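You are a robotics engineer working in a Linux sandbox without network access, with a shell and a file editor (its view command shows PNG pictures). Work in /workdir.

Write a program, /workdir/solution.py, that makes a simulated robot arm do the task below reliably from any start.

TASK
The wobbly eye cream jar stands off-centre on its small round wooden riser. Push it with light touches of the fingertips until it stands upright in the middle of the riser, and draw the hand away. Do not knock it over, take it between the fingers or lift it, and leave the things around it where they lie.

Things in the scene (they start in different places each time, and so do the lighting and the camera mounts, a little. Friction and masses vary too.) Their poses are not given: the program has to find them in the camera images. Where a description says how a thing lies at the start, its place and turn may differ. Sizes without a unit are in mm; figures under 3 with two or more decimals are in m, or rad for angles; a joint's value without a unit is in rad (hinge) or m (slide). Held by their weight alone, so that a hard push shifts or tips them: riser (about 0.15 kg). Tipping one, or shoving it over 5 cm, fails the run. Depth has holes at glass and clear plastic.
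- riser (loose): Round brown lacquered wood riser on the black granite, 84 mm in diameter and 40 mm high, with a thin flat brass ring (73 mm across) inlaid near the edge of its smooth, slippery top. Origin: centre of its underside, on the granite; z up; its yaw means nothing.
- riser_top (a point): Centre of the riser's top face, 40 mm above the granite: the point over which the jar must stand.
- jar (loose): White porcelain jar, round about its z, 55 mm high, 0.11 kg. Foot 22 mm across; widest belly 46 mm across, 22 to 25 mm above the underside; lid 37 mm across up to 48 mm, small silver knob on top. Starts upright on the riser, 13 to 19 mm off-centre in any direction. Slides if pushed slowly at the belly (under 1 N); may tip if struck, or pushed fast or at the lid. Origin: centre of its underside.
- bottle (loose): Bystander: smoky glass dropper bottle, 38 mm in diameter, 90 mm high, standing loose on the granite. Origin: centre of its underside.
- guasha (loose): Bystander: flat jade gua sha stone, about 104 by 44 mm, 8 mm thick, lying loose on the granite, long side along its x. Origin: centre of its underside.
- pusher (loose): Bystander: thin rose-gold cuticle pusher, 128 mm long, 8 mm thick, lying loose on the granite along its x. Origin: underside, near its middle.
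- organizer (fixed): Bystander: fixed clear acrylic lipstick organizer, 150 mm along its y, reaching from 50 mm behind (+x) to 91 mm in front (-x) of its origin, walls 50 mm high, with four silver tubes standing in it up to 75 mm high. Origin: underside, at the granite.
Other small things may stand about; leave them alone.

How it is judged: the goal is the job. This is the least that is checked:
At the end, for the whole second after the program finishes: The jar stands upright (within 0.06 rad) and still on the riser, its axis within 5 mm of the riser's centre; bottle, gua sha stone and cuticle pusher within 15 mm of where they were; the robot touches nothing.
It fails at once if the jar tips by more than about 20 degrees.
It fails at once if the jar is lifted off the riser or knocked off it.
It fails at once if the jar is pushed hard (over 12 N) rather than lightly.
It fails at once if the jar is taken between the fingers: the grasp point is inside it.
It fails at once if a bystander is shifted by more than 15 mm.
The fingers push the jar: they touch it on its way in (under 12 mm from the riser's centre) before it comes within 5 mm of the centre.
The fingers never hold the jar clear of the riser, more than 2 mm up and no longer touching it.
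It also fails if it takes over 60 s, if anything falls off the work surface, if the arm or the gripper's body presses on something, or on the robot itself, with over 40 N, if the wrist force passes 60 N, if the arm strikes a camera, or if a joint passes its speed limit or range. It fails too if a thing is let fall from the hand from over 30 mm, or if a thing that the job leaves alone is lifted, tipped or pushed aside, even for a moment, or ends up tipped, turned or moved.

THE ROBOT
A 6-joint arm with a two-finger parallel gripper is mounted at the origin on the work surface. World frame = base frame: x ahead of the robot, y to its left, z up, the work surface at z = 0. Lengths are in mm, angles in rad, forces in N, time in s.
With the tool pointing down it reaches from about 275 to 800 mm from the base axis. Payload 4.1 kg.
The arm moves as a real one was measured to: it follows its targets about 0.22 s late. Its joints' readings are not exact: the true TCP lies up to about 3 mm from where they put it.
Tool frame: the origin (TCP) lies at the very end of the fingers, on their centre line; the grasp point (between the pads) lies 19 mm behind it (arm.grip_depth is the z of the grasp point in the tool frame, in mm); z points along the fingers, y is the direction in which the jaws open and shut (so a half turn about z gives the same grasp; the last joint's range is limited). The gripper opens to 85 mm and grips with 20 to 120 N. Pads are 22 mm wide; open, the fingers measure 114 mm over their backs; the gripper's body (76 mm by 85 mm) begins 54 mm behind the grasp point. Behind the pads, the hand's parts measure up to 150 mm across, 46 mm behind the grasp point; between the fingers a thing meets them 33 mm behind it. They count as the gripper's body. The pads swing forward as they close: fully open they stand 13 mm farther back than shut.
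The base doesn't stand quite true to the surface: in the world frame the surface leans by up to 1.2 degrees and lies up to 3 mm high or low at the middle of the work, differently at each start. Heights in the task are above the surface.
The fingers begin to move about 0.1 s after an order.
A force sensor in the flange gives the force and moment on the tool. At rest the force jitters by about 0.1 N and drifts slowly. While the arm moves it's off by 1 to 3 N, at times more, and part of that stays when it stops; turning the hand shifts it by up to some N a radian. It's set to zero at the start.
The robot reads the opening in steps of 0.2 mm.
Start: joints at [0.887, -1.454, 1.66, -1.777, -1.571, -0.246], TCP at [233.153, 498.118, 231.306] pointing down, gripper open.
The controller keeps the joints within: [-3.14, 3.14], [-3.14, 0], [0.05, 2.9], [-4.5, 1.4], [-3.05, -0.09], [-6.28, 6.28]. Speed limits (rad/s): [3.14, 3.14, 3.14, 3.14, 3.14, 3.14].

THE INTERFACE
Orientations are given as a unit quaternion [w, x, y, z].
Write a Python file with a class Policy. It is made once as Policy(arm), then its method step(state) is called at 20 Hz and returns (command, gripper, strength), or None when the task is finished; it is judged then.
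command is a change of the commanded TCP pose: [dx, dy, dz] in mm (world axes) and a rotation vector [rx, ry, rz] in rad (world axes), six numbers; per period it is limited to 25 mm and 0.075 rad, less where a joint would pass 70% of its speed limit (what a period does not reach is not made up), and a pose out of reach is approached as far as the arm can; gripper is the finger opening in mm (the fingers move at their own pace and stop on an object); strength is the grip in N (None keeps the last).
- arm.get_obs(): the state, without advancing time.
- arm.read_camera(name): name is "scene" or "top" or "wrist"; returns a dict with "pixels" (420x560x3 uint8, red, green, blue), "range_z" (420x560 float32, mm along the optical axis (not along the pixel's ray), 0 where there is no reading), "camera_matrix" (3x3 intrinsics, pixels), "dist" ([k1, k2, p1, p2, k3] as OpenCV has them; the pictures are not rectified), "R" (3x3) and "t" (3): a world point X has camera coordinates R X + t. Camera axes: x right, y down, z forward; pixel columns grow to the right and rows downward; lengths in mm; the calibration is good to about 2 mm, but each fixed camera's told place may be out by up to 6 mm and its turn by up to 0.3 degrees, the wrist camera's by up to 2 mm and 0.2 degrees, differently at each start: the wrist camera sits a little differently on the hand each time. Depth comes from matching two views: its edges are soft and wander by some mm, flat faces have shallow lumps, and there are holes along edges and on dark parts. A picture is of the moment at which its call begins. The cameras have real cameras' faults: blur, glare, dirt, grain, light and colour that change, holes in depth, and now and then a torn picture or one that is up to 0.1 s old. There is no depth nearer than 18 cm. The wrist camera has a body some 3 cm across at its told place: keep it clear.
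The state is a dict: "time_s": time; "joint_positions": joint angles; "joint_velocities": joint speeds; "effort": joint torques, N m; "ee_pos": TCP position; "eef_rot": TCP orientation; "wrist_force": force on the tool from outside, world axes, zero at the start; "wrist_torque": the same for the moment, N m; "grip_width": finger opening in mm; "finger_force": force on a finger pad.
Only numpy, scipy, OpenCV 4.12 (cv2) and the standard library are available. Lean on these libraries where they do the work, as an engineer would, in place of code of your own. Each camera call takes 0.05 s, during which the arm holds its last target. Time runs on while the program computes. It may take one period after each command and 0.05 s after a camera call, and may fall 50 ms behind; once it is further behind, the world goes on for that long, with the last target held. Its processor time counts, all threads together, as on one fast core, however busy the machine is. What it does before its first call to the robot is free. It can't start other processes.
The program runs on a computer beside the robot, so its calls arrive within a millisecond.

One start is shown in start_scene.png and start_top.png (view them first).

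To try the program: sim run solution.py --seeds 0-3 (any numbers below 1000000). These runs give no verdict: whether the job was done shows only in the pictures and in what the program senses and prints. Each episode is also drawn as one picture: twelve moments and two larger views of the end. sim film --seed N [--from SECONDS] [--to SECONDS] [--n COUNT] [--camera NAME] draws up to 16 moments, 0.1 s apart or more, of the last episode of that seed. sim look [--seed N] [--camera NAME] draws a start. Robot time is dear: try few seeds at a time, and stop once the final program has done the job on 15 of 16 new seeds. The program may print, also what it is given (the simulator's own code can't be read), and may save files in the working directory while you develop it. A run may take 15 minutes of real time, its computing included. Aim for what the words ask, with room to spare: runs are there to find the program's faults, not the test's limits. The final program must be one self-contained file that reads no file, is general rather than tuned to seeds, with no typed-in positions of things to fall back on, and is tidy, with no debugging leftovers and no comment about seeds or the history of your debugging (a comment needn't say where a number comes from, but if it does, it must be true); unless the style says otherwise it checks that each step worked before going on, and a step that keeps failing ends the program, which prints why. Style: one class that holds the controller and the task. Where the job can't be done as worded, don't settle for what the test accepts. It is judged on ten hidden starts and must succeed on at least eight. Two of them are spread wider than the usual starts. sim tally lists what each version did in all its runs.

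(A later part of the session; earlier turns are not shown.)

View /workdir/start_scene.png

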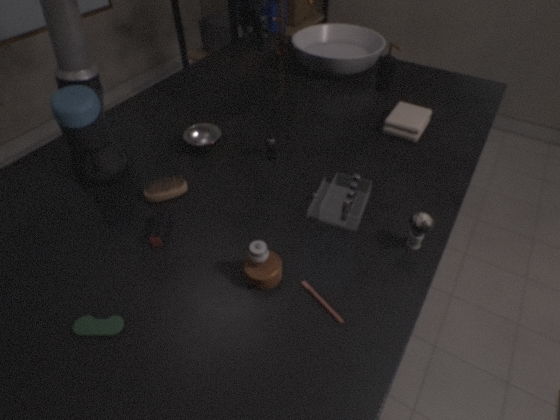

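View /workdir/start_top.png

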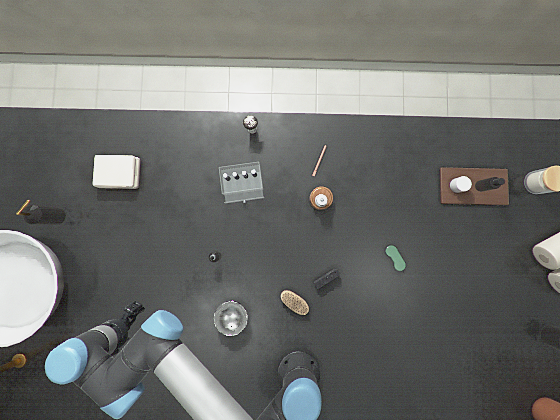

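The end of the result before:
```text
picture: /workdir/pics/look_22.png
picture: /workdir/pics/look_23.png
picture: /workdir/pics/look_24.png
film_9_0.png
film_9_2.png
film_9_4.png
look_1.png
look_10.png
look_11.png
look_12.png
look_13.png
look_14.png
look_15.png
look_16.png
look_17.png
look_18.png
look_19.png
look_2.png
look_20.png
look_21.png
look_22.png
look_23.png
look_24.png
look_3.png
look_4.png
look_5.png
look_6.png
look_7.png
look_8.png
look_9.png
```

```bash
cd /workdir; python3 -c "
import cv2,numpy as np
ims=[]
for s in range(1,25):
    i=cv2.imread('pics/look_%d.png'%s); k=i.shape[1]/560
    i=cv2.resize(i[int(110*k):int(330*k),int(160*k):int(420*k)],(325,275)); cv2.putText(i,str(s),(5,20),0,.7,(0,255,255),2); ims.append(i)
cv2.imwrite('a.png',np.vstack([np.hstack(ims[r*6:r*6+6]) for r in range(4)]))"
```

View /workdir/a.png

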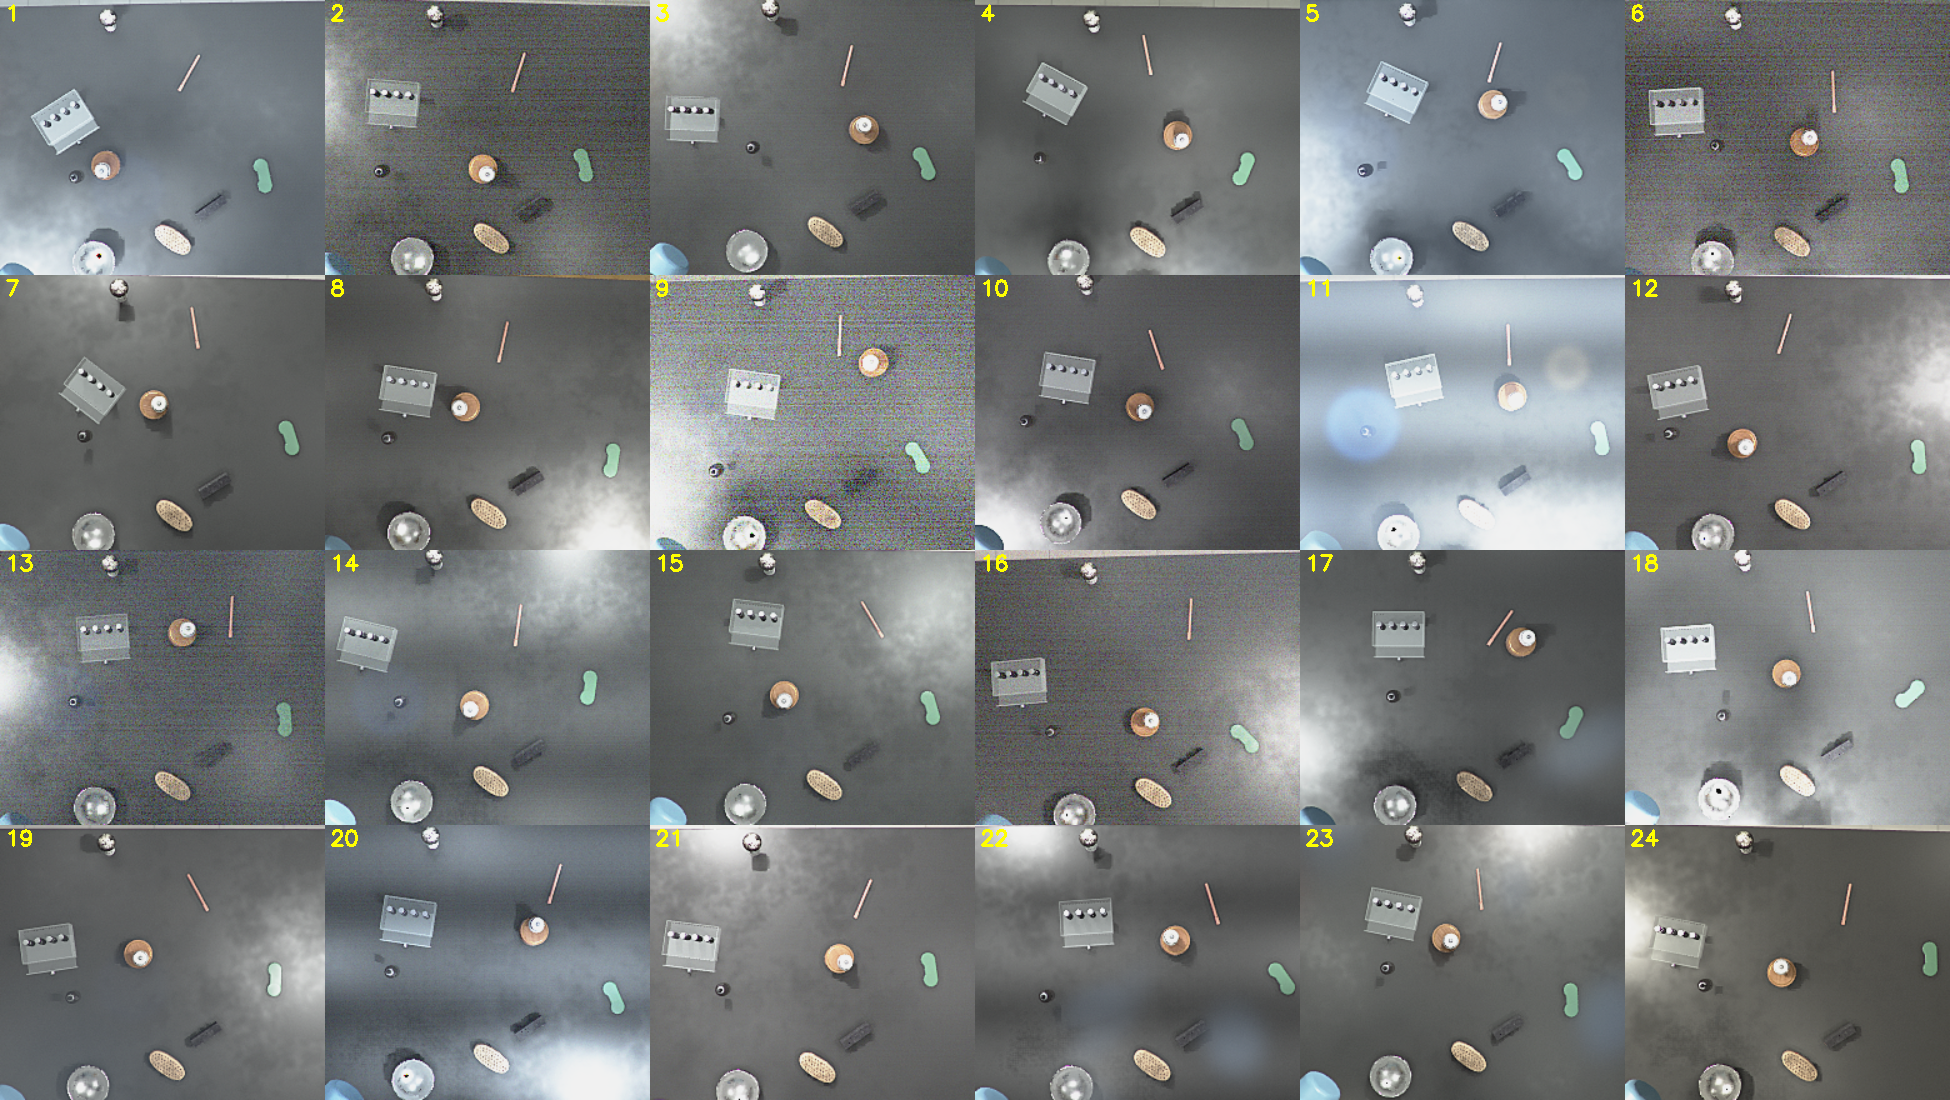

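```bash
cd /workdir; cat > solution.py <<'E'
"""Push the eye cream jar to the middle of its riser with the shut fingertips.

The top camera finds the riser. The wrist camera then measures jar and riser
in one picture, so that errors of calibration cancel in their offset. The hand
points down, with its camera side towards the jar, and pushes the belly in
short slow strokes, looking again after each.

Lengths are in mm. Things are placed by (x, y) on the granite and a height
above it; the granite's plane is fitted to the depth pictures.
"""
import cv2
import numpy as np
from scipy.ndimage import gaussian_filter1d
from scipy.optimize import least_squares
from scipy.spatial import cKDTree
from scipy.spatial.transform import Rotation

PERIOD = 0.05

# The things. An outline is a list of circles: (radius, height over the riser's top).
DECK = 40.0
RISER_RADIUS = 42.0
BELLY_RADIUS = 23.0
RISER_OUTLINE = [(RISER_RADIUS, 0.0)]
JAR_OUTLINE = [(BELLY_RADIUS, 24.0), (18.5, 47.0)]

# The hand. Its half sizes are along and across the push, by height over the TCP.
OPENING = 1.5
GRIP_FORCE = 20.0
PAD_HALF_WIDTH = 11.0
HAND_HEIGHTS = [0.0, 28.0, 36.0, 60.0, 68.0]
HAND_HALF_ALONG = [11.0, 12.0, 20.0, 22.0, 43.0]
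HAND_HALF_ACROSS = [15.0, 17.0, 28.0, 75.0, 75.0]
CAMERA_AHEAD = 65.0
FIRST_FINGER_ROW = 250
WRIST_RANGE = 5.6

# The plan.
SURVEY_HEIGHT = 200.0
HOVER_HEIGHT = 112.0
PUSH_HEIGHT = DECK + 15.0
TOUCH_RANGE = BELLY_RADIUS + PAD_HALF_WIDTH
START_RANGE = TOUCH_RANGE + 7.0
MIN_CLEARANCE = 5.0
STROKE = 5.0
PUSH_SPEED = 8.0
MAX_STEER = np.radians(20)
FORCE_LIMIT = 6.0
CENTRED = 2.0
MAX_PASSES = 3
LAST_PASS_TIME = 42.0
LAST_STROKE_TIME = 52.0


class StepFailed(Exception):
    """A step of the task did not work."""


def direction(angle):
    return np.array([np.cos(angle), np.sin(angle)])


def bearing(vector):
    return np.arctan2(vector[1], vector[0])


def wrap(angle):
    return (angle + np.pi) % (2 * np.pi) - np.pi


class Policy:
    def __init__(self, arm):
        self.arm = arm
        self.state = None
        self.target = None      # commanded TCP position
        self.yaw = None         # commanded bearing of the tool's x axis
        self.plane = None       # the granite: z = plane . (x, y, 1)
        self.riser = None
        self.jar = None
        self.obstacles = None   # rows of (x, y, height)
        self.task = self.run()

    def step(self, state):
        self.state = state
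        try:
            command = next(self.task, None)
        except StepFailed as reason:
            print(f"Stopped: {reason}")
            return None
        return None if command is None else (command, OPENING, GRIP_FORCE)

    # ------------------------------------------------------------------ task

    def run(self):
        self.target = np.array(self.state["ee_pos"], float)
        tool = Rotation.from_quat(np.roll(self.state["eef_rot"], -1))
        self.yaw = bearing(tool.apply([1, 0, 0]))
        yield from self.retry(self.find_from_top, "no riser with a jar in the top camera")
        yield from self.survey(bearing(self.offset()))
        for _ in range(MAX_PASSES):
            if self.distance() <= CENTRED or self.state["time_s"] > LAST_PASS_TIME:
                break
            if abs(wrap(bearing(self.offset()) - self.yaw)) > np.radians(35):
                yield from self.survey(bearing(self.offset()))
            yield from self.push_pass()
            yield from self.survey(self.yaw)
        if self.distance() > CENTRED:
            raise StepFailed(f"the jar is still {self.distance():.1f} mm off the centre")
        print(f"Done: the jar stands {self.distance():.1f} mm from the riser's centre.")

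    def survey(self, heading):
        """Look from above at the riser and at the side from which the hand would push."""
        place = self.riser - (CAMERA_AHEAD + 10) * direction(heading)
        yield from self.move(self.world(place, SURVEY_HEIGHT), self.reachable_yaw(heading), 220)
        yield from self.retry(self.find_from_wrist, "the wrist camera does not see riser and jar")

    def push_pass(self):
        """Lower the fingers behind the jar, push it along one line, and lift them again."""
        heading = self.free_heading()
        yield from self.stand_off(self.reachable_yaw(heading), START_RANGE, HOVER_HEIGHT, 120)
        yield from self.retry(self.measure, "the jar cannot be measured before the descent")
        yield from self.stand_off(self.yaw, START_RANGE, HOVER_HEIGHT, 30)
        try:
            yield from self.stand_off(self.yaw, START_RANGE, PUSH_HEIGHT, 45, guarded=True)
            yield from self.push()
        except StepFailed as reason:
            print(f"Push broken off: {reason}")
        back = max(START_RANGE - self.range_to_jar(), 0.0)
        yield from self.move(self.target - back * np.r_[direction(self.yaw), 0], self.yaw, 20)
        yield from self.move(self.target + [0, 0, HOVER_HEIGHT - PUSH_HEIGHT], self.yaw, 80, settle=0.2)

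    def push(self):
        """Stroke and look until the jar is abreast of the centre.

        A round jar moves square to the face that pushes it, so the hand steers
        by turning about the jar's axis. No stroke is longer than the way left.
        """
        first_yaw = self.yaw
        while True:
            yield from self.retry(self.measure, "the jar cannot be measured")
            left = self.offset() @ direction(self.yaw)
            if left < 0.5:
                return
            if self.state["time_s"] > LAST_STROKE_TIME:
                raise StepFailed("out of time")
            reach = self.range_to_jar()
            if reach < TOUCH_RANGE - 6:
                raise StepFailed("the jar does not move ahead of the fingers")
            yaw = self.yaw
            if left > 3:
                wanted = first_yaw + np.clip(wrap(bearing(self.offset()) - first_yaw), -MAX_STEER, MAX_STEER)
                wanted = np.clip(wanted, yaw - 0.15, yaw + 0.15)
                if self.clearance(wanted) >= MIN_CLEARANCE:
                    yaw = wanted
            stroke = min(left, STROKE)
            yield from self.stand_off(yaw, reach - stroke, PUSH_HEIGHT, PUSH_SPEED, guarded=True)
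            self.jar = self.jar + max(TOUCH_RANGE - reach + stroke, 0.0) * direction(yaw)

    def free_heading(self):
        """The push direction nearest to the straight one that has room for the fingers."""
        for turn in sorted(range(-70, 71, 5), key=abs):
            heading = bearing(self.offset()) + np.radians(turn)
            if self.clearance(heading) >= MIN_CLEARANCE:
                return heading
        raise StepFailed("no room for the fingers behind the jar")

    def clearance(self, heading):
        """Least gap between the bystanders and the hand standing ready behind the jar."""
        relative = self.obstacles[:, :2] - (self.jar - START_RANGE * direction(heading))
        height = self.obstacles[:, 2] - PUSH_HEIGHT
        along = np.abs(relative @ direction(heading)) - np.interp(height, HAND_HEIGHTS, HAND_HALF_ALONG)
        across = np.abs(relative @ direction(heading + np.pi / 2)) - np.interp(height, HAND_HEIGHTS, HAND_HALF_ACROSS)
        return np.hypot(along.clip(0), across.clip(0)).min(initial=np.inf)

    def offset(self):
        return self.riser - self.jar

    def distance(self):
        return np.linalg.norm(self.offset())

    def range_to_jar(self):
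        return (self.world(self.jar, PUSH_HEIGHT) - self.target)[:2] @ direction(self.yaw)

    def retry(self, attempt, complaint):
        for _ in range(6):
            if attempt():
                return
            yield from self.wait(0.15)
        raise StepFailed(complaint)

    # ---------------------------------------------------------------- motion

    def stand_off(self, yaw, reach, height, speed, guarded=False):
        """Face the jar, with the TCP `reach` behind its axis."""
        goal = self.world(self.jar - reach * direction(yaw), PUSH_HEIGHT)
        goal[2] += height - PUSH_HEIGHT
        yield from self.move(goal, yaw, speed, guarded=guarded)

    def move(self, goal, yaw, speed, guarded=False, settle=0.5):
        """Move along a line with a smooth start and stop, and check the arrival."""
        start, start_yaw = self.target, self.yaw
        rest_force = np.array(self.state["wrist_force"])
        duration = max(np.linalg.norm(goal - start) / speed, abs(yaw - start_yaw) / 0.9, 0.25)
        count = int(np.ceil(duration / PERIOD))
        for share in 0.5 - 0.5 * np.cos(np.pi * np.arange(1, count + 1) / count):
            if guarded and np.linalg.norm(self.state["wrist_force"] - rest_force) > FORCE_LIMIT:
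                raise StepFailed("the fingers met something firm")
            target = start + share * (goal - start)
            target_yaw = start_yaw + share * (yaw - start_yaw)
            command = np.r_[target - self.target, 0, 0, target_yaw - self.yaw]
            self.target, self.yaw = target, target_yaw
            yield command
        yield from self.wait(settle)
        for _ in range(20):
            if np.linalg.norm(self.state["ee_pos"] - goal) < 1.5:
                return
            yield from self.wait(PERIOD)
        raise StepFailed("the arm did not reach its target")

    def wait(self, seconds):
        for _ in range(round(seconds / PERIOD)):
            yield np.zeros(6)

    def reachable_yaw(self, heading):
        """The heading, unwound so that the turn is short and the last joint stays in range."""
        turn = wrap(heading - self.yaw)
        last_joint = self.state["joint_positions"][5] - turn
        if abs(last_joint) > WRIST_RANGE:
            turn += 2 * np.pi * np.sign(last_joint)
        return self.yaw + turn

    # -------------------------------------------------------------- geometry

    def up(self):
        normal = np.r_[-self.plane[:2], 1.0]
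        return normal / np.linalg.norm(normal)

    def world(self, place, height):
        """World points at a height over places on the granite."""
        z = place @ self.plane[:2] + self.plane[2]
        return np.concatenate([place, z[..., None]], axis=-1) + height * self.up()

    def over_granite(self, points):
        """The inverse of world(): (places, heights) of world points."""
        up = self.up()
        height = (points[..., 2] - points[..., :2] @ self.plane[:2] - self.plane[2]) * up[2]
        return points[..., :2] - height[..., None] * up[:2], height

    @staticmethod
    def rays(camera, mask):
        """The camera's place, and the rays of the masked pixels scaled to unit depth."""
        rows, columns = np.nonzero(mask)
        pixels = np.c_[columns, rows].astype(np.float32).reshape(-1, 1, 2)
        flat = np.zeros((0, 2))
        if len(pixels):
            flat = cv2.undistortPoints(pixels, camera["camera_matrix"], camera["dist"])[:, 0]
        return -camera["t"] @ camera["R"], np.c_[flat, np.ones(len(flat))] @ camera["R"]

    def cloud(self, camera, mask):
        origin, rays = self.rays(camera, mask)
        return origin + rays * camera["range_z"][mask, None]

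    # ------------------------------------------------------------ perception

    def find_from_top(self):
        """Rough places of riser and jar, anywhere within reach."""
        camera = self.arm.read_camera("top")
        mask = camera["range_z"] > 0
        points, colours = self.cloud(camera, mask), camera["pixels"][mask].astype(float)
        radius = np.linalg.norm(points[:, :2], axis=1)
        keep = (radius > 220) & (radius < 880) & (points[:, 2] > -40)
        points, colours = points[keep], colours[keep]
        if not self.fit_plane(points):
            return False
        places, heights = self.over_granite(points)
        warmth = (colours[:, 0] - colours[:, 2]) / (colours.sum(axis=1) + 30)
        warmth -= np.median(warmth)
        seeds = np.unique(np.round(places[(heights > 72) & (heights < 105)] / 20), axis=0) * 20
        tree = cKDTree(places)
        best = 0.3
        for seed in seeds:
            near = tree.query_ball_point(seed, 95)
            score, riser, jar, deck = self.match_stack(places[near], heights[near], seed)
            if score > best:
                score *= np.interp(np.median(warmth[near][deck]), [0.0, 0.06], [0.5, 1.0])
            if score > best:
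                best, self.riser, self.jar = score, riser, jar
        return self.riser is not None

    def find_from_wrist(self):
        """The granite, the bystanders, and fine places of riser and jar, from above."""
        camera = self.arm.read_camera("wrist")
        valid = camera["range_z"] > 0
        grid = np.zeros_like(valid)
        grid[:FIRST_FINGER_ROW:2, ::2] = True
        points = self.cloud(camera, grid & valid)
        if not self.fit_plane(points):
            return False
        places, heights = self.over_granite(points)
        score, riser, jar, _ = self.match_stack(places, heights, self.riser)
        if score < 0.3:
            return False
        self.riser, self.jar = riser, jar

        # Glass shows as a patch without depth; take it to reach up to the fingertips.
        glass = cv2.morphologyEx((~valid).astype(np.uint8), cv2.MORPH_OPEN, np.ones((9, 9)))
        origin, rays = self.rays(camera, grid & (glass > 0))
        drop = self.over_granite(origin)[1] - PUSH_HEIGHT
        glass_places, glass_heights = self.over_granite(origin - rays * (drop / (rays @ self.up()))[:, None])
        things = np.r_[np.c_[places, heights], np.c_[glass_places, glass_heights]]
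        apart = np.linalg.norm(things[:, :2] - riser, axis=1)
        things = things[(things[:, 2] > PUSH_HEIGHT - 8) & (apart > RISER_RADIUS + 10) & (apart < 160)]
        neighbours = cKDTree(things).query_ball_point(things, 5.0, return_length=True)
        self.obstacles = things[neighbours >= 6]
        return self.measure(camera)

    def fit_plane(self, points):
        points = points[np.abs(points[:, 2]) < 30][::5]
        design = np.c_[points[:, :2], np.ones(len(points))]
        inliers = np.ones(len(points), bool)
        for tolerance in (15, 8, 5, 3):
            if inliers.sum() < 500:
                return False
            plane = np.linalg.lstsq(design[inliers], points[inliers, 2], rcond=None)[0]
            inliers = np.abs(design @ plane - points[:, 2]) < tolerance
        self.plane = plane
        return True

    @staticmethod
    def match_stack(places, heights, centre):
        """How well the heights near `centre` match a jar on a riser that stands free.

        Returns a score from 0 to 1, both centres, and the mask of the riser's top.
        """
        for window in (60, 54, 50, 50):
            raised = (np.linalg.norm(places - centre, axis=1) < window) & (heights > 25)
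            if raised.sum() < 30:
                return 0.0, None, None, None
            centre = places[raised].mean(axis=0)
        radius = np.linalg.norm(places - centre, axis=1)
        disc, moat = radius < 38, (radius > 50) & (radius < 64)
        deck = disc & (np.abs(heights - DECK) < 12)
        lid = (radius < 46) & (heights > 78) & (heights < 105)
        if not (deck.any() and lid.any() and moat.any()):
            return 0.0, None, None, None
        score = (min(deck.sum() / disc.sum() / 0.35, 1) * min(lid.sum() / disc.sum() / 0.12, 1)
                 * np.mean((heights[disc] > 25) & (heights[disc] < 108)) * np.mean(heights[moat] < 20))
        return score, centre, places[lid].mean(axis=0), deck

    def measure(self, camera=None):
        """Refine riser and jar on their outlines in a wrist picture."""
        camera = camera or self.arm.read_camera("wrist")
        picture = cv2.GaussianBlur(camera["pixels"].astype(np.float32), (0, 0), 0.8)
        blue = np.ascontiguousarray(picture[..., 2])
        jar = self.fit_outline(camera, blue, JAR_OUTLINE, self.jar, 7.0, [])
        if jar is None:
            return False
        hidden = self.deck_circles(camera, JAR_OUTLINE, jar)
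        riser = self.fit_outline(camera, picture[..., 0] - blue, RISER_OUTLINE, self.riser, 12.0, hidden)
        if riser is None or np.linalg.norm(riser - jar) > RISER_RADIUS - 10:
            return False
        self.riser, self.jar = riser, jar
        return True

    def deck_circles(self, camera, outline, centre):
        """An outline as the camera sees it against the riser's top: (centre, radius, scale) each."""
        nadir, height = self.over_granite(-camera["t"] @ camera["R"])
        scales = [(height - DECK) / (height - DECK - level) for _, level in outline]
        return [(nadir + (centre - nadir) * k, radius * k, k) for (radius, _), k in zip(outline, scales)]

    def fit_outline(self, camera, channel, outline, centre, search, hidden):
        """The centre at which an outline lies on edges where `channel` falls outwards, or None."""
        spacing = 0.25
        for reach in (search, 1.0):
            normals, scales, steps, edges = self.edge_profiles(
                camera, channel, outline, centre, 1.5 * reach + 2, spacing, hidden)
            if len(normals) < 30:
                return None
            rows = np.arange(len(normals))
            gains = normals * scales[:, None] / scales.max()

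            # Vote for the shift, then fit shift and size to the edges beside the winner.
            axis = np.arange(-reach, reach + 0.1, 0.5)
            shifts = np.stack(np.meshgrid(axis, axis), axis=-1).reshape(-1, 2)
            votes = cv2.dilate(edges / (np.abs(edges) + np.percentile(edges.max(axis=1), 50) / 2 + 0.5), np.ones((1, 3)))
            columns = np.rint((shifts @ (normals * scales[:, None]).T - steps[0]) / spacing).astype(int)
            columns = columns.clip(0, len(steps) - 1)
            winner = votes[rows, columns].sum(axis=1).argmax()
            beside = np.abs(steps - steps[columns[winner], None]) <= 1.5
            peaks = np.where(beside, edges, -np.inf).argmax(axis=1)
            strong = edges[rows, peaks] > max(1.5, 0.15 * np.percentile(edges[rows, peaks], 75))
            design = np.c_[normals, np.ones(len(rows))][strong]
            found = (steps[peaks] / scales)[strong]
            fit = least_squares(lambda p: np.r_[design @ p - found, 2 * p[2]],
                                np.r_[shifts[winner], 0.0], loss="cauchy", f_scale=0.4)
            centre = centre + fit.x[:2]
        agreeing = normals[strong][np.abs(fit.fun[:-1]) < 0.6]
        spread = np.linalg.eigvalsh(agreeing.T @ agreeing / len(normals))[0]
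        self.quality = (len(agreeing) / len(normals), spread, fit.x[2]) #DBG
        return centre if len(agreeing) > 0.4 * len(normals) and spread > 0.1 else None

    def edge_profiles(self, camera, channel, outline, centre, span, spacing, hidden):
        """The fall of `channel` per mm along lines across the visible part of an outline."""
        circles = self.deck_circles(camera, outline, centre)
        around = direction(np.linspace(0, 2 * np.pi, 120, endpoint=False)).T
        points, normals, scales = [], [], []
        for index, (middle, radius, scale) in enumerate(circles):
            rim = middle + radius * around
            visible = np.ones(len(rim), bool)
            for other, other_radius, _ in circles[:index] + circles[index + 1:]:
                visible &= np.linalg.norm(rim - other, axis=1) > other_radius
            for other, other_radius, _ in hidden:
                visible &= np.linalg.norm(rim - other, axis=1) > other_radius + 2
            points.append(rim[visible])
            normals.append(around[visible])
            scales.append(np.full(visible.sum(), scale))
        points, normals, scales = map(np.concatenate, (points, normals, scales))
        steps = np.arange(-span, span + spacing / 2, spacing)
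        samples = self.world(points[:, None] + steps[:, None] * normals[:, None], DECK)
        pixels = cv2.projectPoints(samples.reshape(-1, 3), cv2.Rodrigues(camera["R"])[0], camera["t"],
                                   camera["camera_matrix"], camera["dist"])[0]
        pixels = pixels.reshape(len(points), len(steps), 2).astype(np.float32)
        profiles = cv2.remap(channel, pixels, None, cv2.INTER_LINEAR, borderMode=cv2.BORDER_REPLICATE)
        edges = -gaussian_filter1d(profiles, 1.5, axis=1, order=1) / spacing
        rim_pixels = pixels[:, len(steps) // 2]
        inside = np.all((rim_pixels > 4) & (rim_pixels < np.array(channel.shape[::-1]) - 5), axis=1)
        return normals[inside], scales[inside], steps, edges[inside]
E
sed -i '/gains = normals/d' solution.py
cat > off.py <<'E'
import pickle,glob,cv2,numpy as np,time
from solution import *
np.set_printoptions(precision=2,suppress=True)
class A:
    def read_camera(s,n): return s.c
def draw(p,c):
    im=c['pixels'][...,::-1].copy(); a=direction(np.linspace(0,6.283,40)).T
    for ctr,O in((p.riser,RISER_OUTLINE),(p.jar,JAR_OUTLINE+[(.5,55)])):
        for r,h in O:
            q=cv2.projectPoints(p.world(ctr+r*a,DECK+h),cv2.Rodrigues(c['R'])[0],c['t'],c['camera_matrix'],c['dist'])[0][:,0]
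            for x in q: cv2.circle(im,tuple(np.round(x).astype(int)),1,(255,0,0) if h else (0,0,255),-1)
    return im[:300,130:430]
class P(Policy):
    def fit_outline(s,*a):
        r=super().fit_outline(*a); print('      ',a[3],r,np.array(s.quality)); return r
if __name__=='__main__':
  for f in sorted(glob.glob('d/p*.pkl')):
    a=A();p=P(a);a.c=pickle.load(open(f,'rb'))['top'];t=time.time();print(p.find_from_top(),p.riser,p.jar,time.time()-t)
  rows=[]
  for f in sorted(glob.glob('d/q*.pkl')):
    log,c,j,w,top=pickle.load(open(f,'rb'));a=A();p=P(a);a.c=top;p.find_from_top();r=[]
    for tag,c,st,_ in log:
        a.c=c;t=time.time();ok=p.find_from_wrist() if tag in('hi','survey') else p.measure()
        print(tag,ok,p.riser,p.jar,p.offset(),p.plane*[100,100,1],p.world(p.riser,0)[2].round(2),len(p.obstacles),round(time.time()-t,3)); r.append(draw(p,c))
    rows.append(np.hstack(r))
  cv2.imwrite('a.png',cv2.resize(np.vstack(rows),None,fx=1.5,fy=1.5))
E
python3 off.py
```

View /workdir/a.png

```text
True [561.37 -88.44] [573.18 -84.45] 0.2829856872558594
True [469.58 218.3 ] [456.09 224.02] 0.17931175231933594
True [610.71  -2.12] [593.16  -7.07] 0.19690775871276855
True [464.8   48.29] [451.35  39.54] 0.16102957725524902
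True [635.13 -48.51] [636.31 -62.71] 0.1627957820892334
True [562.95 -62.28] [548.55 -67.74] 0.16147708892822266
       [442.02  35.36] [441.18  35.05] [ 0.87  0.41 -0.27]
       [456.16  46.42] [453.69  45.52] [ 1.    0.42 -0.41]
hi True [453.69  45.52] [441.18  35.05] [12.5  10.47] [-0.03  1.06 -2.23] -1.86 0 0.065
       [442.62  35.76] [441.58  35.18] [ 0.95  0.46 -0.25]
       [457.03  46.66] [454.08  45.66] [ 1.    0.41 -0.46]
survey True [454.08  45.66] [441.58  35.18] [12.5  10.48] [-0.03  1.06 -2.16] -1.82 0 0.065
       [441.58  35.18] [441.75  35.4 ] [ 0.97  0.48 -0.16]
       [454.08  45.66] [454.3   45.83] [ 1.    0.41 -0.43]
mid True [454.3   45.83] [441.75  35.4 ] [12.55 10.43] [-0.03  1.06 -2.16] -1.82 0 0.042
       [441.75  35.4 ] [442.13  35.54] [ 0.96  0.46 -0.38]
       [454.3   45.83] [454.59  45.94] [ 1.    0.34 -0.61]
low True [454.59  45.94] [442.13  35.54] [12.47 10.4 ] [-0.03  1.06 -2.16] -1.82 0 0.039
       [550.84 -71.04] [550.13 -71.47] [ 0.73  0.3  -0.3 ]
       [566.93 -63.59] [564.83 -64.38] [ 1.    0.43 -0.67]
hi True [564.83 -64.38] [550.13 -71.47] [14.71  7.09] [-1.75 -0.5  14.93] 5.37 0 0.058
       [551.68 -71.02] [550.82 -71.33] [ 0.81  0.34 -0.43]
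       [567.9 -63.2] [565.35 -64.33] [ 1.    0.42 -0.81]
survey True [565.35 -64.33] [550.82 -71.33] [14.53  7.  ] [-1.74 -0.49 14.42] 4.89 0 0.06
       [550.82 -71.33] [551.36 -71.27] [ 0.87  0.39 -0.57]
       [565.35 -64.33] [565.72 -64.32] [ 1.    0.41 -0.92]
mid True [565.72 -64.32] [551.36 -71.27] [14.36  6.95] [-1.74 -0.49 14.42] 4.89 0 0.041
       [551.36 -71.27] [552.23 -71.26] [ 0.96  0.47 -0.76]
       [565.72 -64.32] [566.13 -64.42] [ 1.    0.4  -1.08]
low True [566.13 -64.42] [552.23 -71.26] [13.9   6.84] [-1.74 -0.49 14.42] 4.88 0 0.039
       [586.66 -12.16] None [0.27 0.06 0.01]
hi False [604.51  -6.39] [586.66 -12.16] [17.85  5.77] [-0.62  1.14  6.4 ] 2.57 0 0.04
       [587.48 -12.17] [585.89 -12.18] [0.92 0.43 0.02]
       [605.26  -6.39] [603.15  -6.91] [1.   0.41 0.07]
survey True [603.15  -6.91] [585.89 -12.18] [17.26  5.28] [-0.61  1.15  6.4 ] 2.63 0 0.056
       [585.89 -12.18] [586.29 -12.13] [ 0.94  0.45 -0.21]
       [603.15  -6.91] [603.35  -7.09] [ 0.98  0.4  -0.45]
mid True [603.35  -7.09] [586.29 -12.13] [17.05  5.03] [-0.61  1.15  6.4 ] 2.63 0 0.039
       [586.29 -12.13] [586.8  -12.26] [ 0.98  0.47 -0.24]
       [603.35  -7.09] [603.8   -7.15] [ 0.96  0.32 -0.5 ]
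low True [603.8   -7.15] [586.8  -12.26] [17.01  5.11] [-0.61  1.15  6.4 ] 2.63 0 0.04
```

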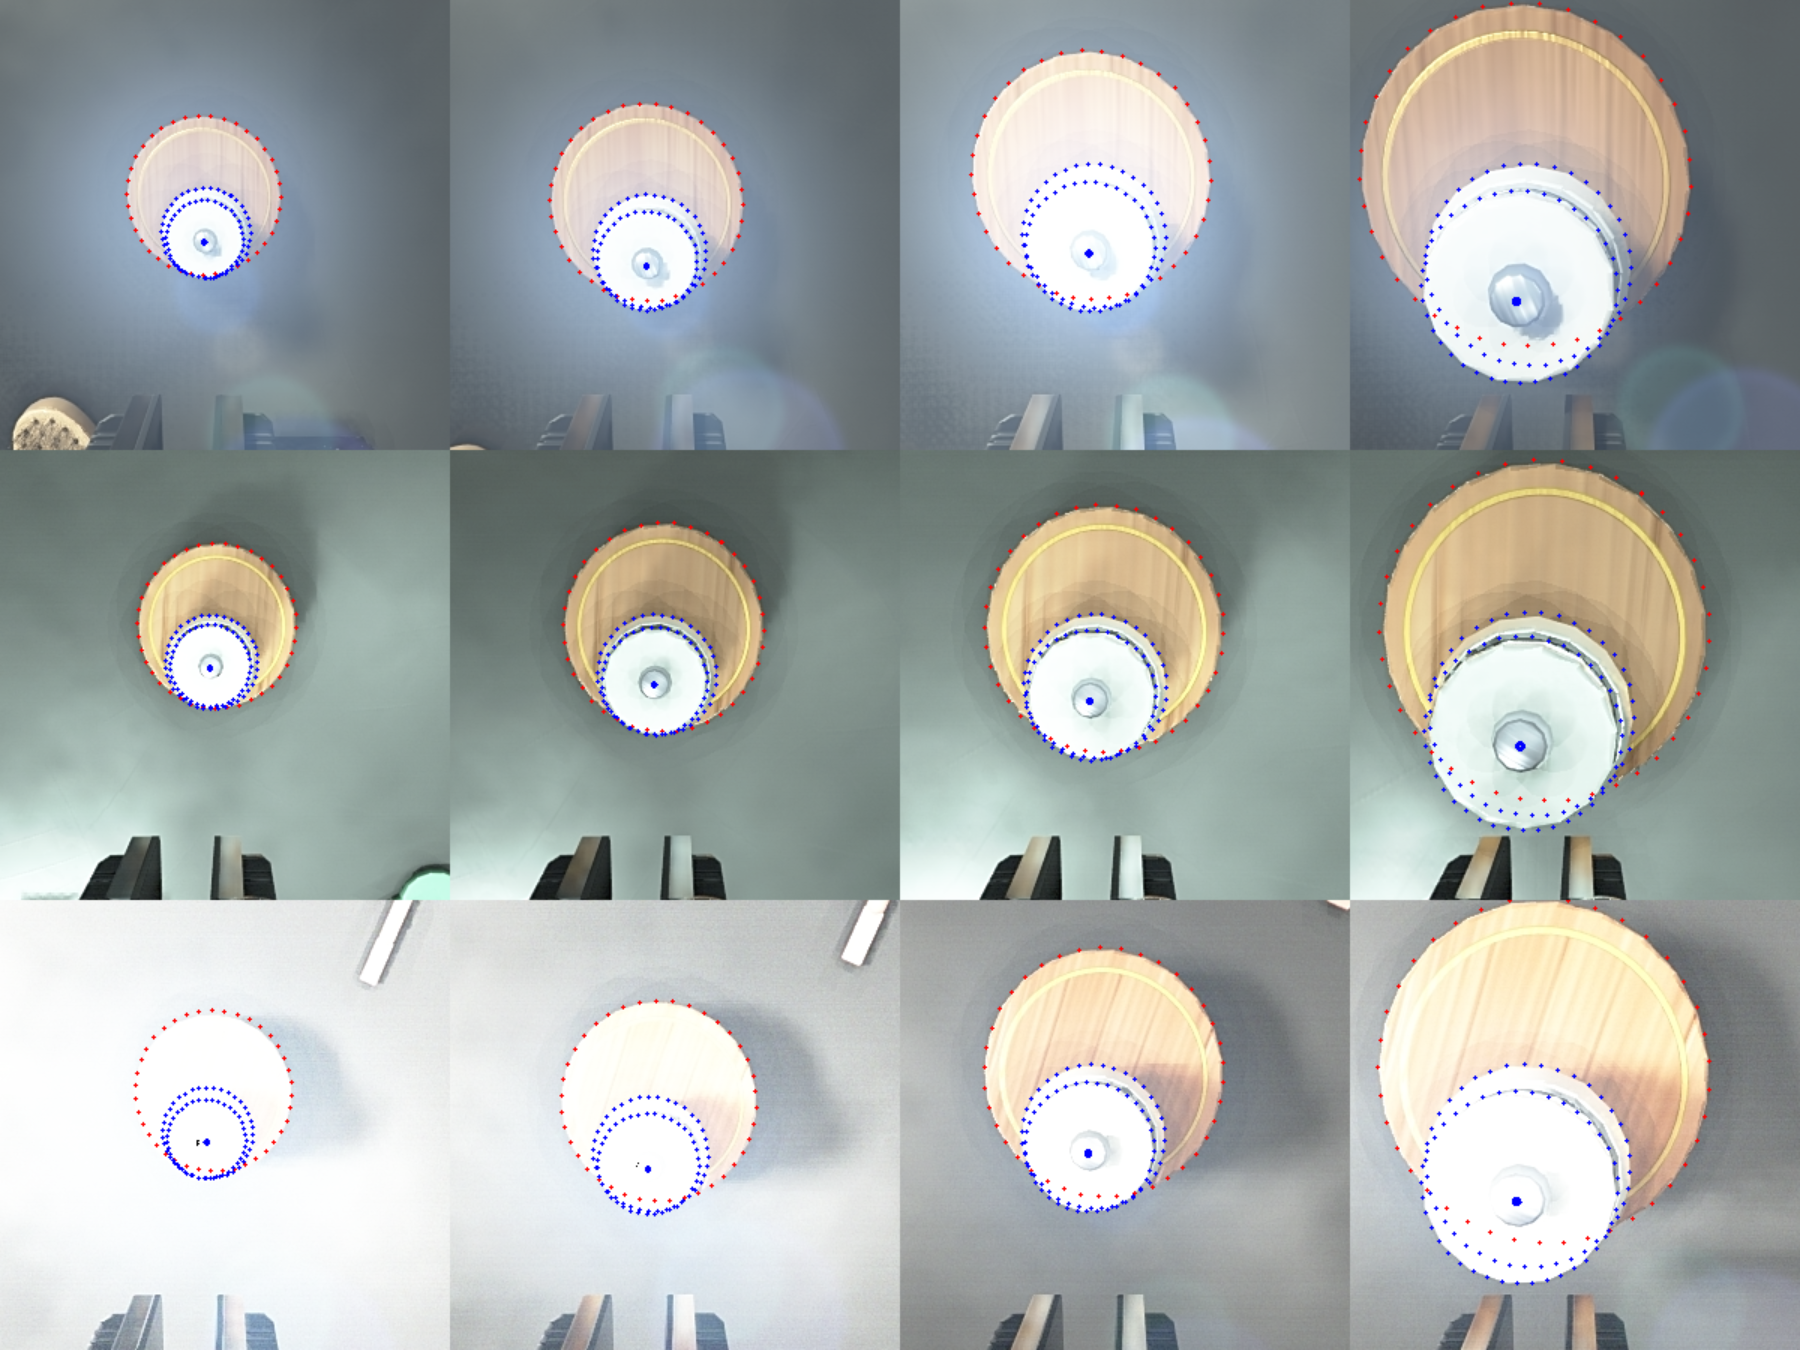

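```bash
cd /workdir; python3 - <<'E'
s=open('solution.py').read()
def rep(a,b):
    global s
    assert s.count(a)==1,a
    s=s.replace(a,b)
a=s.index('        yield from self.survey(bearing(self.offset()))\n        for _'); b=s.index('        if self.distance() > CENTRED:\n            raise')
s=s[:a]+'''        for _ in range(MAX_PASSES):
            yield from self.survey()
            if abs(wrap(bearing(self.offset()) - self.yaw)) > np.radians(35):
                yield from self.survey()
            checked = yield from self.push_pass()
            if (checked and self.distance() <= CENTRED) or self.state["time_s"] > LAST_PASS_TIME:
                break
        yield from self.rise_to(SURVEY_HEIGHT, 120)
        if not checked:
            raise StepFailed("the jar's place could not be confirmed")
'''+s[b:]
rep('def survey(self, heading):','def survey(self):')
rep('        place = self.riser - (CAM','        heading = bearing(self.offset())\n        place = self.riser - (CAM')
a=s.index('    def push_pass'); b=s.index('    def push(self)')
s=s[:a]+'''    def push_pass(self):
        """Lower the fingers behind the jar, push it, and lift them again.

        Returns whether the jar was measured after the fingers had let it go.
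        """
        heading = self.free_heading()
        yield from self.stand_off(self.reachable_yaw(heading), START_RANGE, HOVER_HEIGHT, 120)
        if (yield from self.keep_trying(self.measure)):
            yield from self.stand_off(self.yaw, START_RANGE, HOVER_HEIGHT, 30)
        try:
            yield from self.stand_off(self.yaw, START_RANGE, PUSH_HEIGHT, 45, guarded=True)
            yield from self.push()
        except StepFailed as reason:
            print(f"Push broken off: {reason}")
        back = max(START_RANGE - self.range_to_jar(), 0.0)
        yield from self.move(self.target - back * np.r_[direction(self.yaw), 0], self.yaw, 15)
        seen_low = yield from self.keep_trying(self.measure)
        yield from self.rise_to(HOVER_HEIGHT, 70)
        seen_high = yield from self.keep_trying(self.measure)
        return seen_low or seen_high

'''+s[b:]
s=s.replace('self.retry(','self.insist(')
a=s.index('    def retry'); b=s.index('    # ---------------------------------------------------------------- motion')
s=s[:a]+'''    def keep_trying(self, look):
        """Repeat a look until it works; returns whether it did."""
        for _ in range(6):
            if look():
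                return True
            yield from self.wait(0.15)
        return False

    def insist(self, look, complaint):
        if not (yield from self.keep_trying(look)):
            raise StepFailed(complaint)

'''+s[b:]
rep('''    def move(self, goal''','''    def rise_to(self, height, speed):
        rise = height - self.over_granite(self.target)[1]
        yield from self.move(self.target + [0, 0, rise], self.yaw, speed)

    def move(self, goal''')
rep(', guarded=False, settle=0.5):',', guarded=False):')
rep('self.wait(settle)','self.wait(SETTLE_TIME)')
rep('PERIOD = 0.05\n','PERIOD = 0.05\nSETTLE_TIME = 0.5\n')
rep('max(TOUCH_RANGE - reach + stroke, 0.0)','np.clip(TOUCH_RANGE - reach + stroke, 0.0, stroke)')
rep('FORCE_LIMIT = 6.0','FORCE_LIMIT = 8.0')
rep('DECK + 15.0','DECK + 14.0')
rep('LAST_PASS_TIME = 42.0','LAST_PASS_TIME = 40.0')
rep('''        self.riser, self.jar = riser, jar

        # Glass''','''        if not self.measured or np.linalg.norm(jar - self.jar) > 4:
            self.riser, self.jar = riser, jar
        self.measure(camera)    # glare can white this view out; then the depth alone serves

        # Glass''')
rep('        return self.measure(camera)\n','        return True\n')
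rep('''            return False
        self.riser, self.jar = riser, jar
        return True''','''            return False
        self.riser, self.jar, self.measured = riser, jar, True
        return True''')
rep('''        self.obstacles = None ''','''        self.measured = False   # whether the two places come from outlines
        self.obstacles = None ''')
rep('and fine places of riser','and the places of riser')
open('solution.py','w').write(s)
E
cat > dbg.txt <<'E'

import pickle
np.set_printoptions(precision=2,suppress=True)
Base=Policy
class Policy(Base):
    log=None
    def fit_outline(s,*a):
        s.quality=(0,0,0); r=super().fit_outline(*a); s.q.append(np.array(s.quality)); return r
    def measure(s,camera=None):
        camera=camera or s.arm.read_camera('wrist'); s.q=[]; pre=(s.riser,s.jar)
        ok=super().measure(camera); u=direction(s.yaw); o=s.offset()
        print('%.1f ok%d z%.0f yaw%.0f left %.2f lat %.2f range %.1f side %.1f'%(s.state['time_s'],ok,s.over_granite(s.target)[1],np.degrees(s.yaw),o@u,u[0]*o[1]-u[1]*o[0],s.range_to_jar(),(s.world(s.jar,PUSH_HEIGHT)-s.target)[:2]@direction(s.yaw+np.pi/2)),s.riser,*s.q)
        s.log=(s.log or [])+[(camera,s.plane,pre,s.riser,s.jar,ok,s.obstacles)]
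        return ok
    def free_heading(s):
        h=super().free_heading(); print('obst',len(s.obstacles),'clear',s.clearance(bearing(s.offset())),'turn',np.degrees(h-bearing(s.offset())).round()); return h
    def step(s,st):
        r=super().step(st)
        if r is None and s.log: pickle.dump(s.log,open('d/r%d_%d.pkl'%tuple(s.log[0][3]),'wb'))
        return r
E
cat solution.py dbg.txt > dev.py; sim run dev.py --seeds 0,1,8
```

```text
seed 0: ran (19.57 s, 0.12 s of it while the program computed)
  peaks (forces smoothed over 0.04 s; joint_speed as a share of its limit): {'wrist_N': 0.66, 'joint_speed': 0.24}
  printed:
    3.5 ok1 z200 yaw27 left 17.79 lat -3.33 range 49.0 side 3.4 [602.6   -6.82] [0.7  0.32 0.27] [1.   0.41 0.19]
    obst 0 clear inf turn 0.0
    4.8 ok1 z112 yaw17 left 17.89 lat 0.05 range 41.8 side -0.1 [603.22  -6.72] [ 0.87  0.39 -0.01] [ 1.    0.41 -0.03]
    7.4 ok1 z54 yaw17 left 17.76 lat -0.04 range 41.5 side -0.2 [603.62  -6.93] [ 0.98  0.47 -0.22] [ 0.97  0.31 -0.41]
    8.6 ok1 z54 yaw17 left 17.89 lat -0.02 range 36.4 side -0.1 [603.74  -6.97] [ 0.95  0.45 -0.18] [ 0.93  0.39 -0.35]
    9.8 ok1 z54 yaw17 left 16.56 lat -0.04 range 32.7 side 0.1 [603.71  -6.96] [ 0.96  0.45 -0.18] [ 0.97  0.39 -0.34]
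    11.0 ok1 z54 yaw16 left 11.64 lat -0.40 range 32.7 side 0.4 [603.76  -6.94] [ 0.98  0.45 -0.15] [ 0.95  0.39 -0.36]
    12.2 ok1 z54 yaw15 left 6.73 lat -0.63 range 32.6 side 0.7 [603.78  -6.91] [ 0.89  0.44 -0.14] [ 0.96  0.39 -0.33]
    13.6 ok1 z54 yaw9 left 1.74 lat -1.11 range 32.6 side 1.2 [603.66  -6.83] [ 0.95  0.43 -0.15] [ 0.94  0.39 -0.37]
    14.4 ok1 z54 yaw9 left 0.05 lat -1.48 range 32.6 side 0.3 [603.72  -6.85] [ 0.72  0.34 -0.11] [ 0.86  0.38 -0.27]
    15.6 ok1 z54 yaw9 left -0.22 lat -1.49 range 41.1 side 0.4 [603.56  -6.87] [ 0.96  0.45 -0.19] [ 0.93  0.45 -0.41]
    17.0 ok1 z112 yaw9 left -0.25 lat -1.52 range 40.6 side 0.4 [603.01  -6.9 ] [0.55 0.25 0.03] [1.  0.5 0.1]
    Done: the jar stands 1.5 mm from the riser's centre.
seed 1: ran (17.3 s, 0.15 s of it while the program computed)
  peaks (forces smoothed over 0.04 s; joint_speed as a share of its limit): {'wrist_N': 0.65, 'joint_speed': 0.25}
  printed:
    2.5 ok1 z196 yaw-23 left 14.40 lat 0.73 range 62.7 side -6.7 [473.07 211.97] [ 0.8   0.32 -0.25] [ 1.    0.5  -0.49]
    obst 3342 clear 27.791573294183237 turn 0.0
    3.8 ok1 z112 yaw-20 left 14.52 lat 0.20 range 41.1 side -0.1 [473.32 211.96] [ 0.81  0.33 -0.41] [ 1.    0.42 -0.64]
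    6.3 ok1 z54 yaw-20 left 14.23 lat -0.10 range 41.5 side 0.5 [473.58 212.04] [ 0.95  0.46 -0.59] [ 1.    0.4  -0.74]
    7.5 ok1 z54 yaw-21 left 14.22 lat -0.04 range 36.5 side 0.0 [473.61 212.03] [ 0.95  0.45 -0.59] [ 1.    0.4  -0.73]
    8.8 ok1 z54 yaw-21 left 12.75 lat 0.36 range 33.1 side -0.4 [473.68 211.99] [ 0.82  0.38 -0.49] [ 1.    0.4  -0.73]
    9.9 ok1 z54 yaw-19 left 7.78 lat 0.66 range 33.1 side -0.7 [473.67 211.92] [ 0.92  0.45 -0.56] [ 1.    0.41 -0.72]
    11.2 ok1 z54 yaw-14 left 2.85 lat 1.26 range 33.0 side -1.4 [473.6  211.85] [ 0.92  0.45 -0.54] [ 0.99  0.42 -0.74]
    12.2 ok1 z54 yaw-14 left -0.02 lat 1.84 range 33.0 side -0.6 [473.6  211.82] [ 0.93  0.44 -0.52] [ 0.88  0.39 -0.72]
    13.3 ok1 z54 yaw-14 left 0.02 lat 1.80 range 40.8 side -0.5 [473.46 211.96] [ 0.82  0.33 -0.44] [ 0.94  0.44 -0.72]
    14.7 ok1 z112 yaw-14 left 0.05 lat 1.94 range 40.5 side -0.8 [473.17 211.87] [ 0.87  0.38 -0.4 ] [ 1.    0.5  -0.63]
    Done: the jar stands 1.9 mm from the riser's centre.
seed 8: ran (18.45 s, 0.1 s of it while the program computed)
  peaks (forces smoothed over 0.04 s; joint_speed as a share of its limit): {'wrist_N': 0.65, 'joint_speed': 0.28}
  printed:
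    3.4 ok1 z199 yaw-74 left 17.80 lat -1.22 range 54.8 side -2.3 [562.65  94.53] [0.9  0.41 0.07] [ 0.86  0.36 -0.06]
    obst 2167 clear 14.397429074976488 turn 0.0
    4.7 ok1 z112 yaw-78 left 17.70 lat 0.03 range 40.8 side 0.5 [563.14  94.94] [ 1.    0.49 -0.04] [ 0.97  0.39 -0.29]
    7.2 ok1 z54 yaw-78 left 17.73 lat -0.07 range 40.7 side 0.3 [563.3   95.24] [ 0.93  0.46 -0.24] [ 1.    0.32 -0.37]
    8.4 ok1 z54 yaw-78 left 17.74 lat -0.02 range 35.8 side 0.0 [563.32  95.16] [ 0.95  0.45 -0.22] [ 1.    0.4  -0.36]
    9.7 ok1 z54 yaw-78 left 15.08 lat -0.12 range 33.5 side 0.1 [563.29  95.14] [ 0.96  0.45 -0.2 ] [ 1.    0.4  -0.37]
    10.8 ok1 z54 yaw-79 left 10.08 lat -0.21 range 33.5 side 0.2 [563.27  95.13] [ 0.96  0.45 -0.21] [ 1.    0.4  -0.38]
    12.1 ok1 z54 yaw-80 left 5.08 lat -0.37 range 33.5 side 0.4 [563.26  95.11] [ 0.98  0.46 -0.16] [ 1.    0.41 -0.38]
    13.3 ok1 z54 yaw-84 left 0.19 lat -0.83 range 33.4 side 0.8 [563.27  95.08] [ 0.94  0.45 -0.25] [ 0.93  0.38 -0.36]
    14.4 ok1 z54 yaw-84 left 0.15 lat -0.79 range 41.0 side 0.8 [563.32  95.15] [ 0.94  0.46 -0.25] [ 0.94  0.44 -0.38]
    15.8 ok1 z112 yaw-84 left 0.07 lat -0.81 range 41.2 side 0.6 [563.02  94.96] [ 0.98  0.49 -0.1 ] [ 0.98  0.48 -0.31]
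    Done: the jar stands 0.8 mm from the riser's centre.
seed 0 drawn, picture: /workdir/pics/film_12_0.png
seed 1 drawn, picture: /workdir/pics/film_12_1.png
seed 8 drawn, picture: /workdir/pics/film_12_8.png
3 run
```

View /workdir/pics/film_12_1.png

```bash
cd /workdir; cat > v3.py <<'E'
import pickle,glob,cv2,numpy as np,sys,os
from off import *
rows=[]
for f in sorted(glob.glob('d/r*.pkl'),key=os.path.getmtime)[-int(sys.argv[1]):]:
    log=pickle.load(open(f,'rb'));p=Policy(None);r=[]
    for i in (0,3,-4,-3,-1):
        c,p.plane,pre,p.riser,p.jar,ok,ob=log[i]; r.append(draw(p,c))
    m=np.zeros((300,300,3),'u1'); ob=log[-1][-1]; c0=log[0][3]
    for x,y,h in ob: cv2.circle(m,(int(150-(y-c0[1])),int(150-(x-c0[0]))),1,(255,0,0) if h<55 else (0,int(h*2),255))
    cv2.circle(m,(150,150),42,(255,255,255)); j=log[0][4]-c0; cv2.circle(m,(int(150-j[1]),int(150-j[0])),23,(0,255,0))
    rows.append(np.hstack(r+[m]))
cv2.imwrite('a.png',np.vstack(rows))
E
python3 v3.py 3
```

View /workdir/a.png

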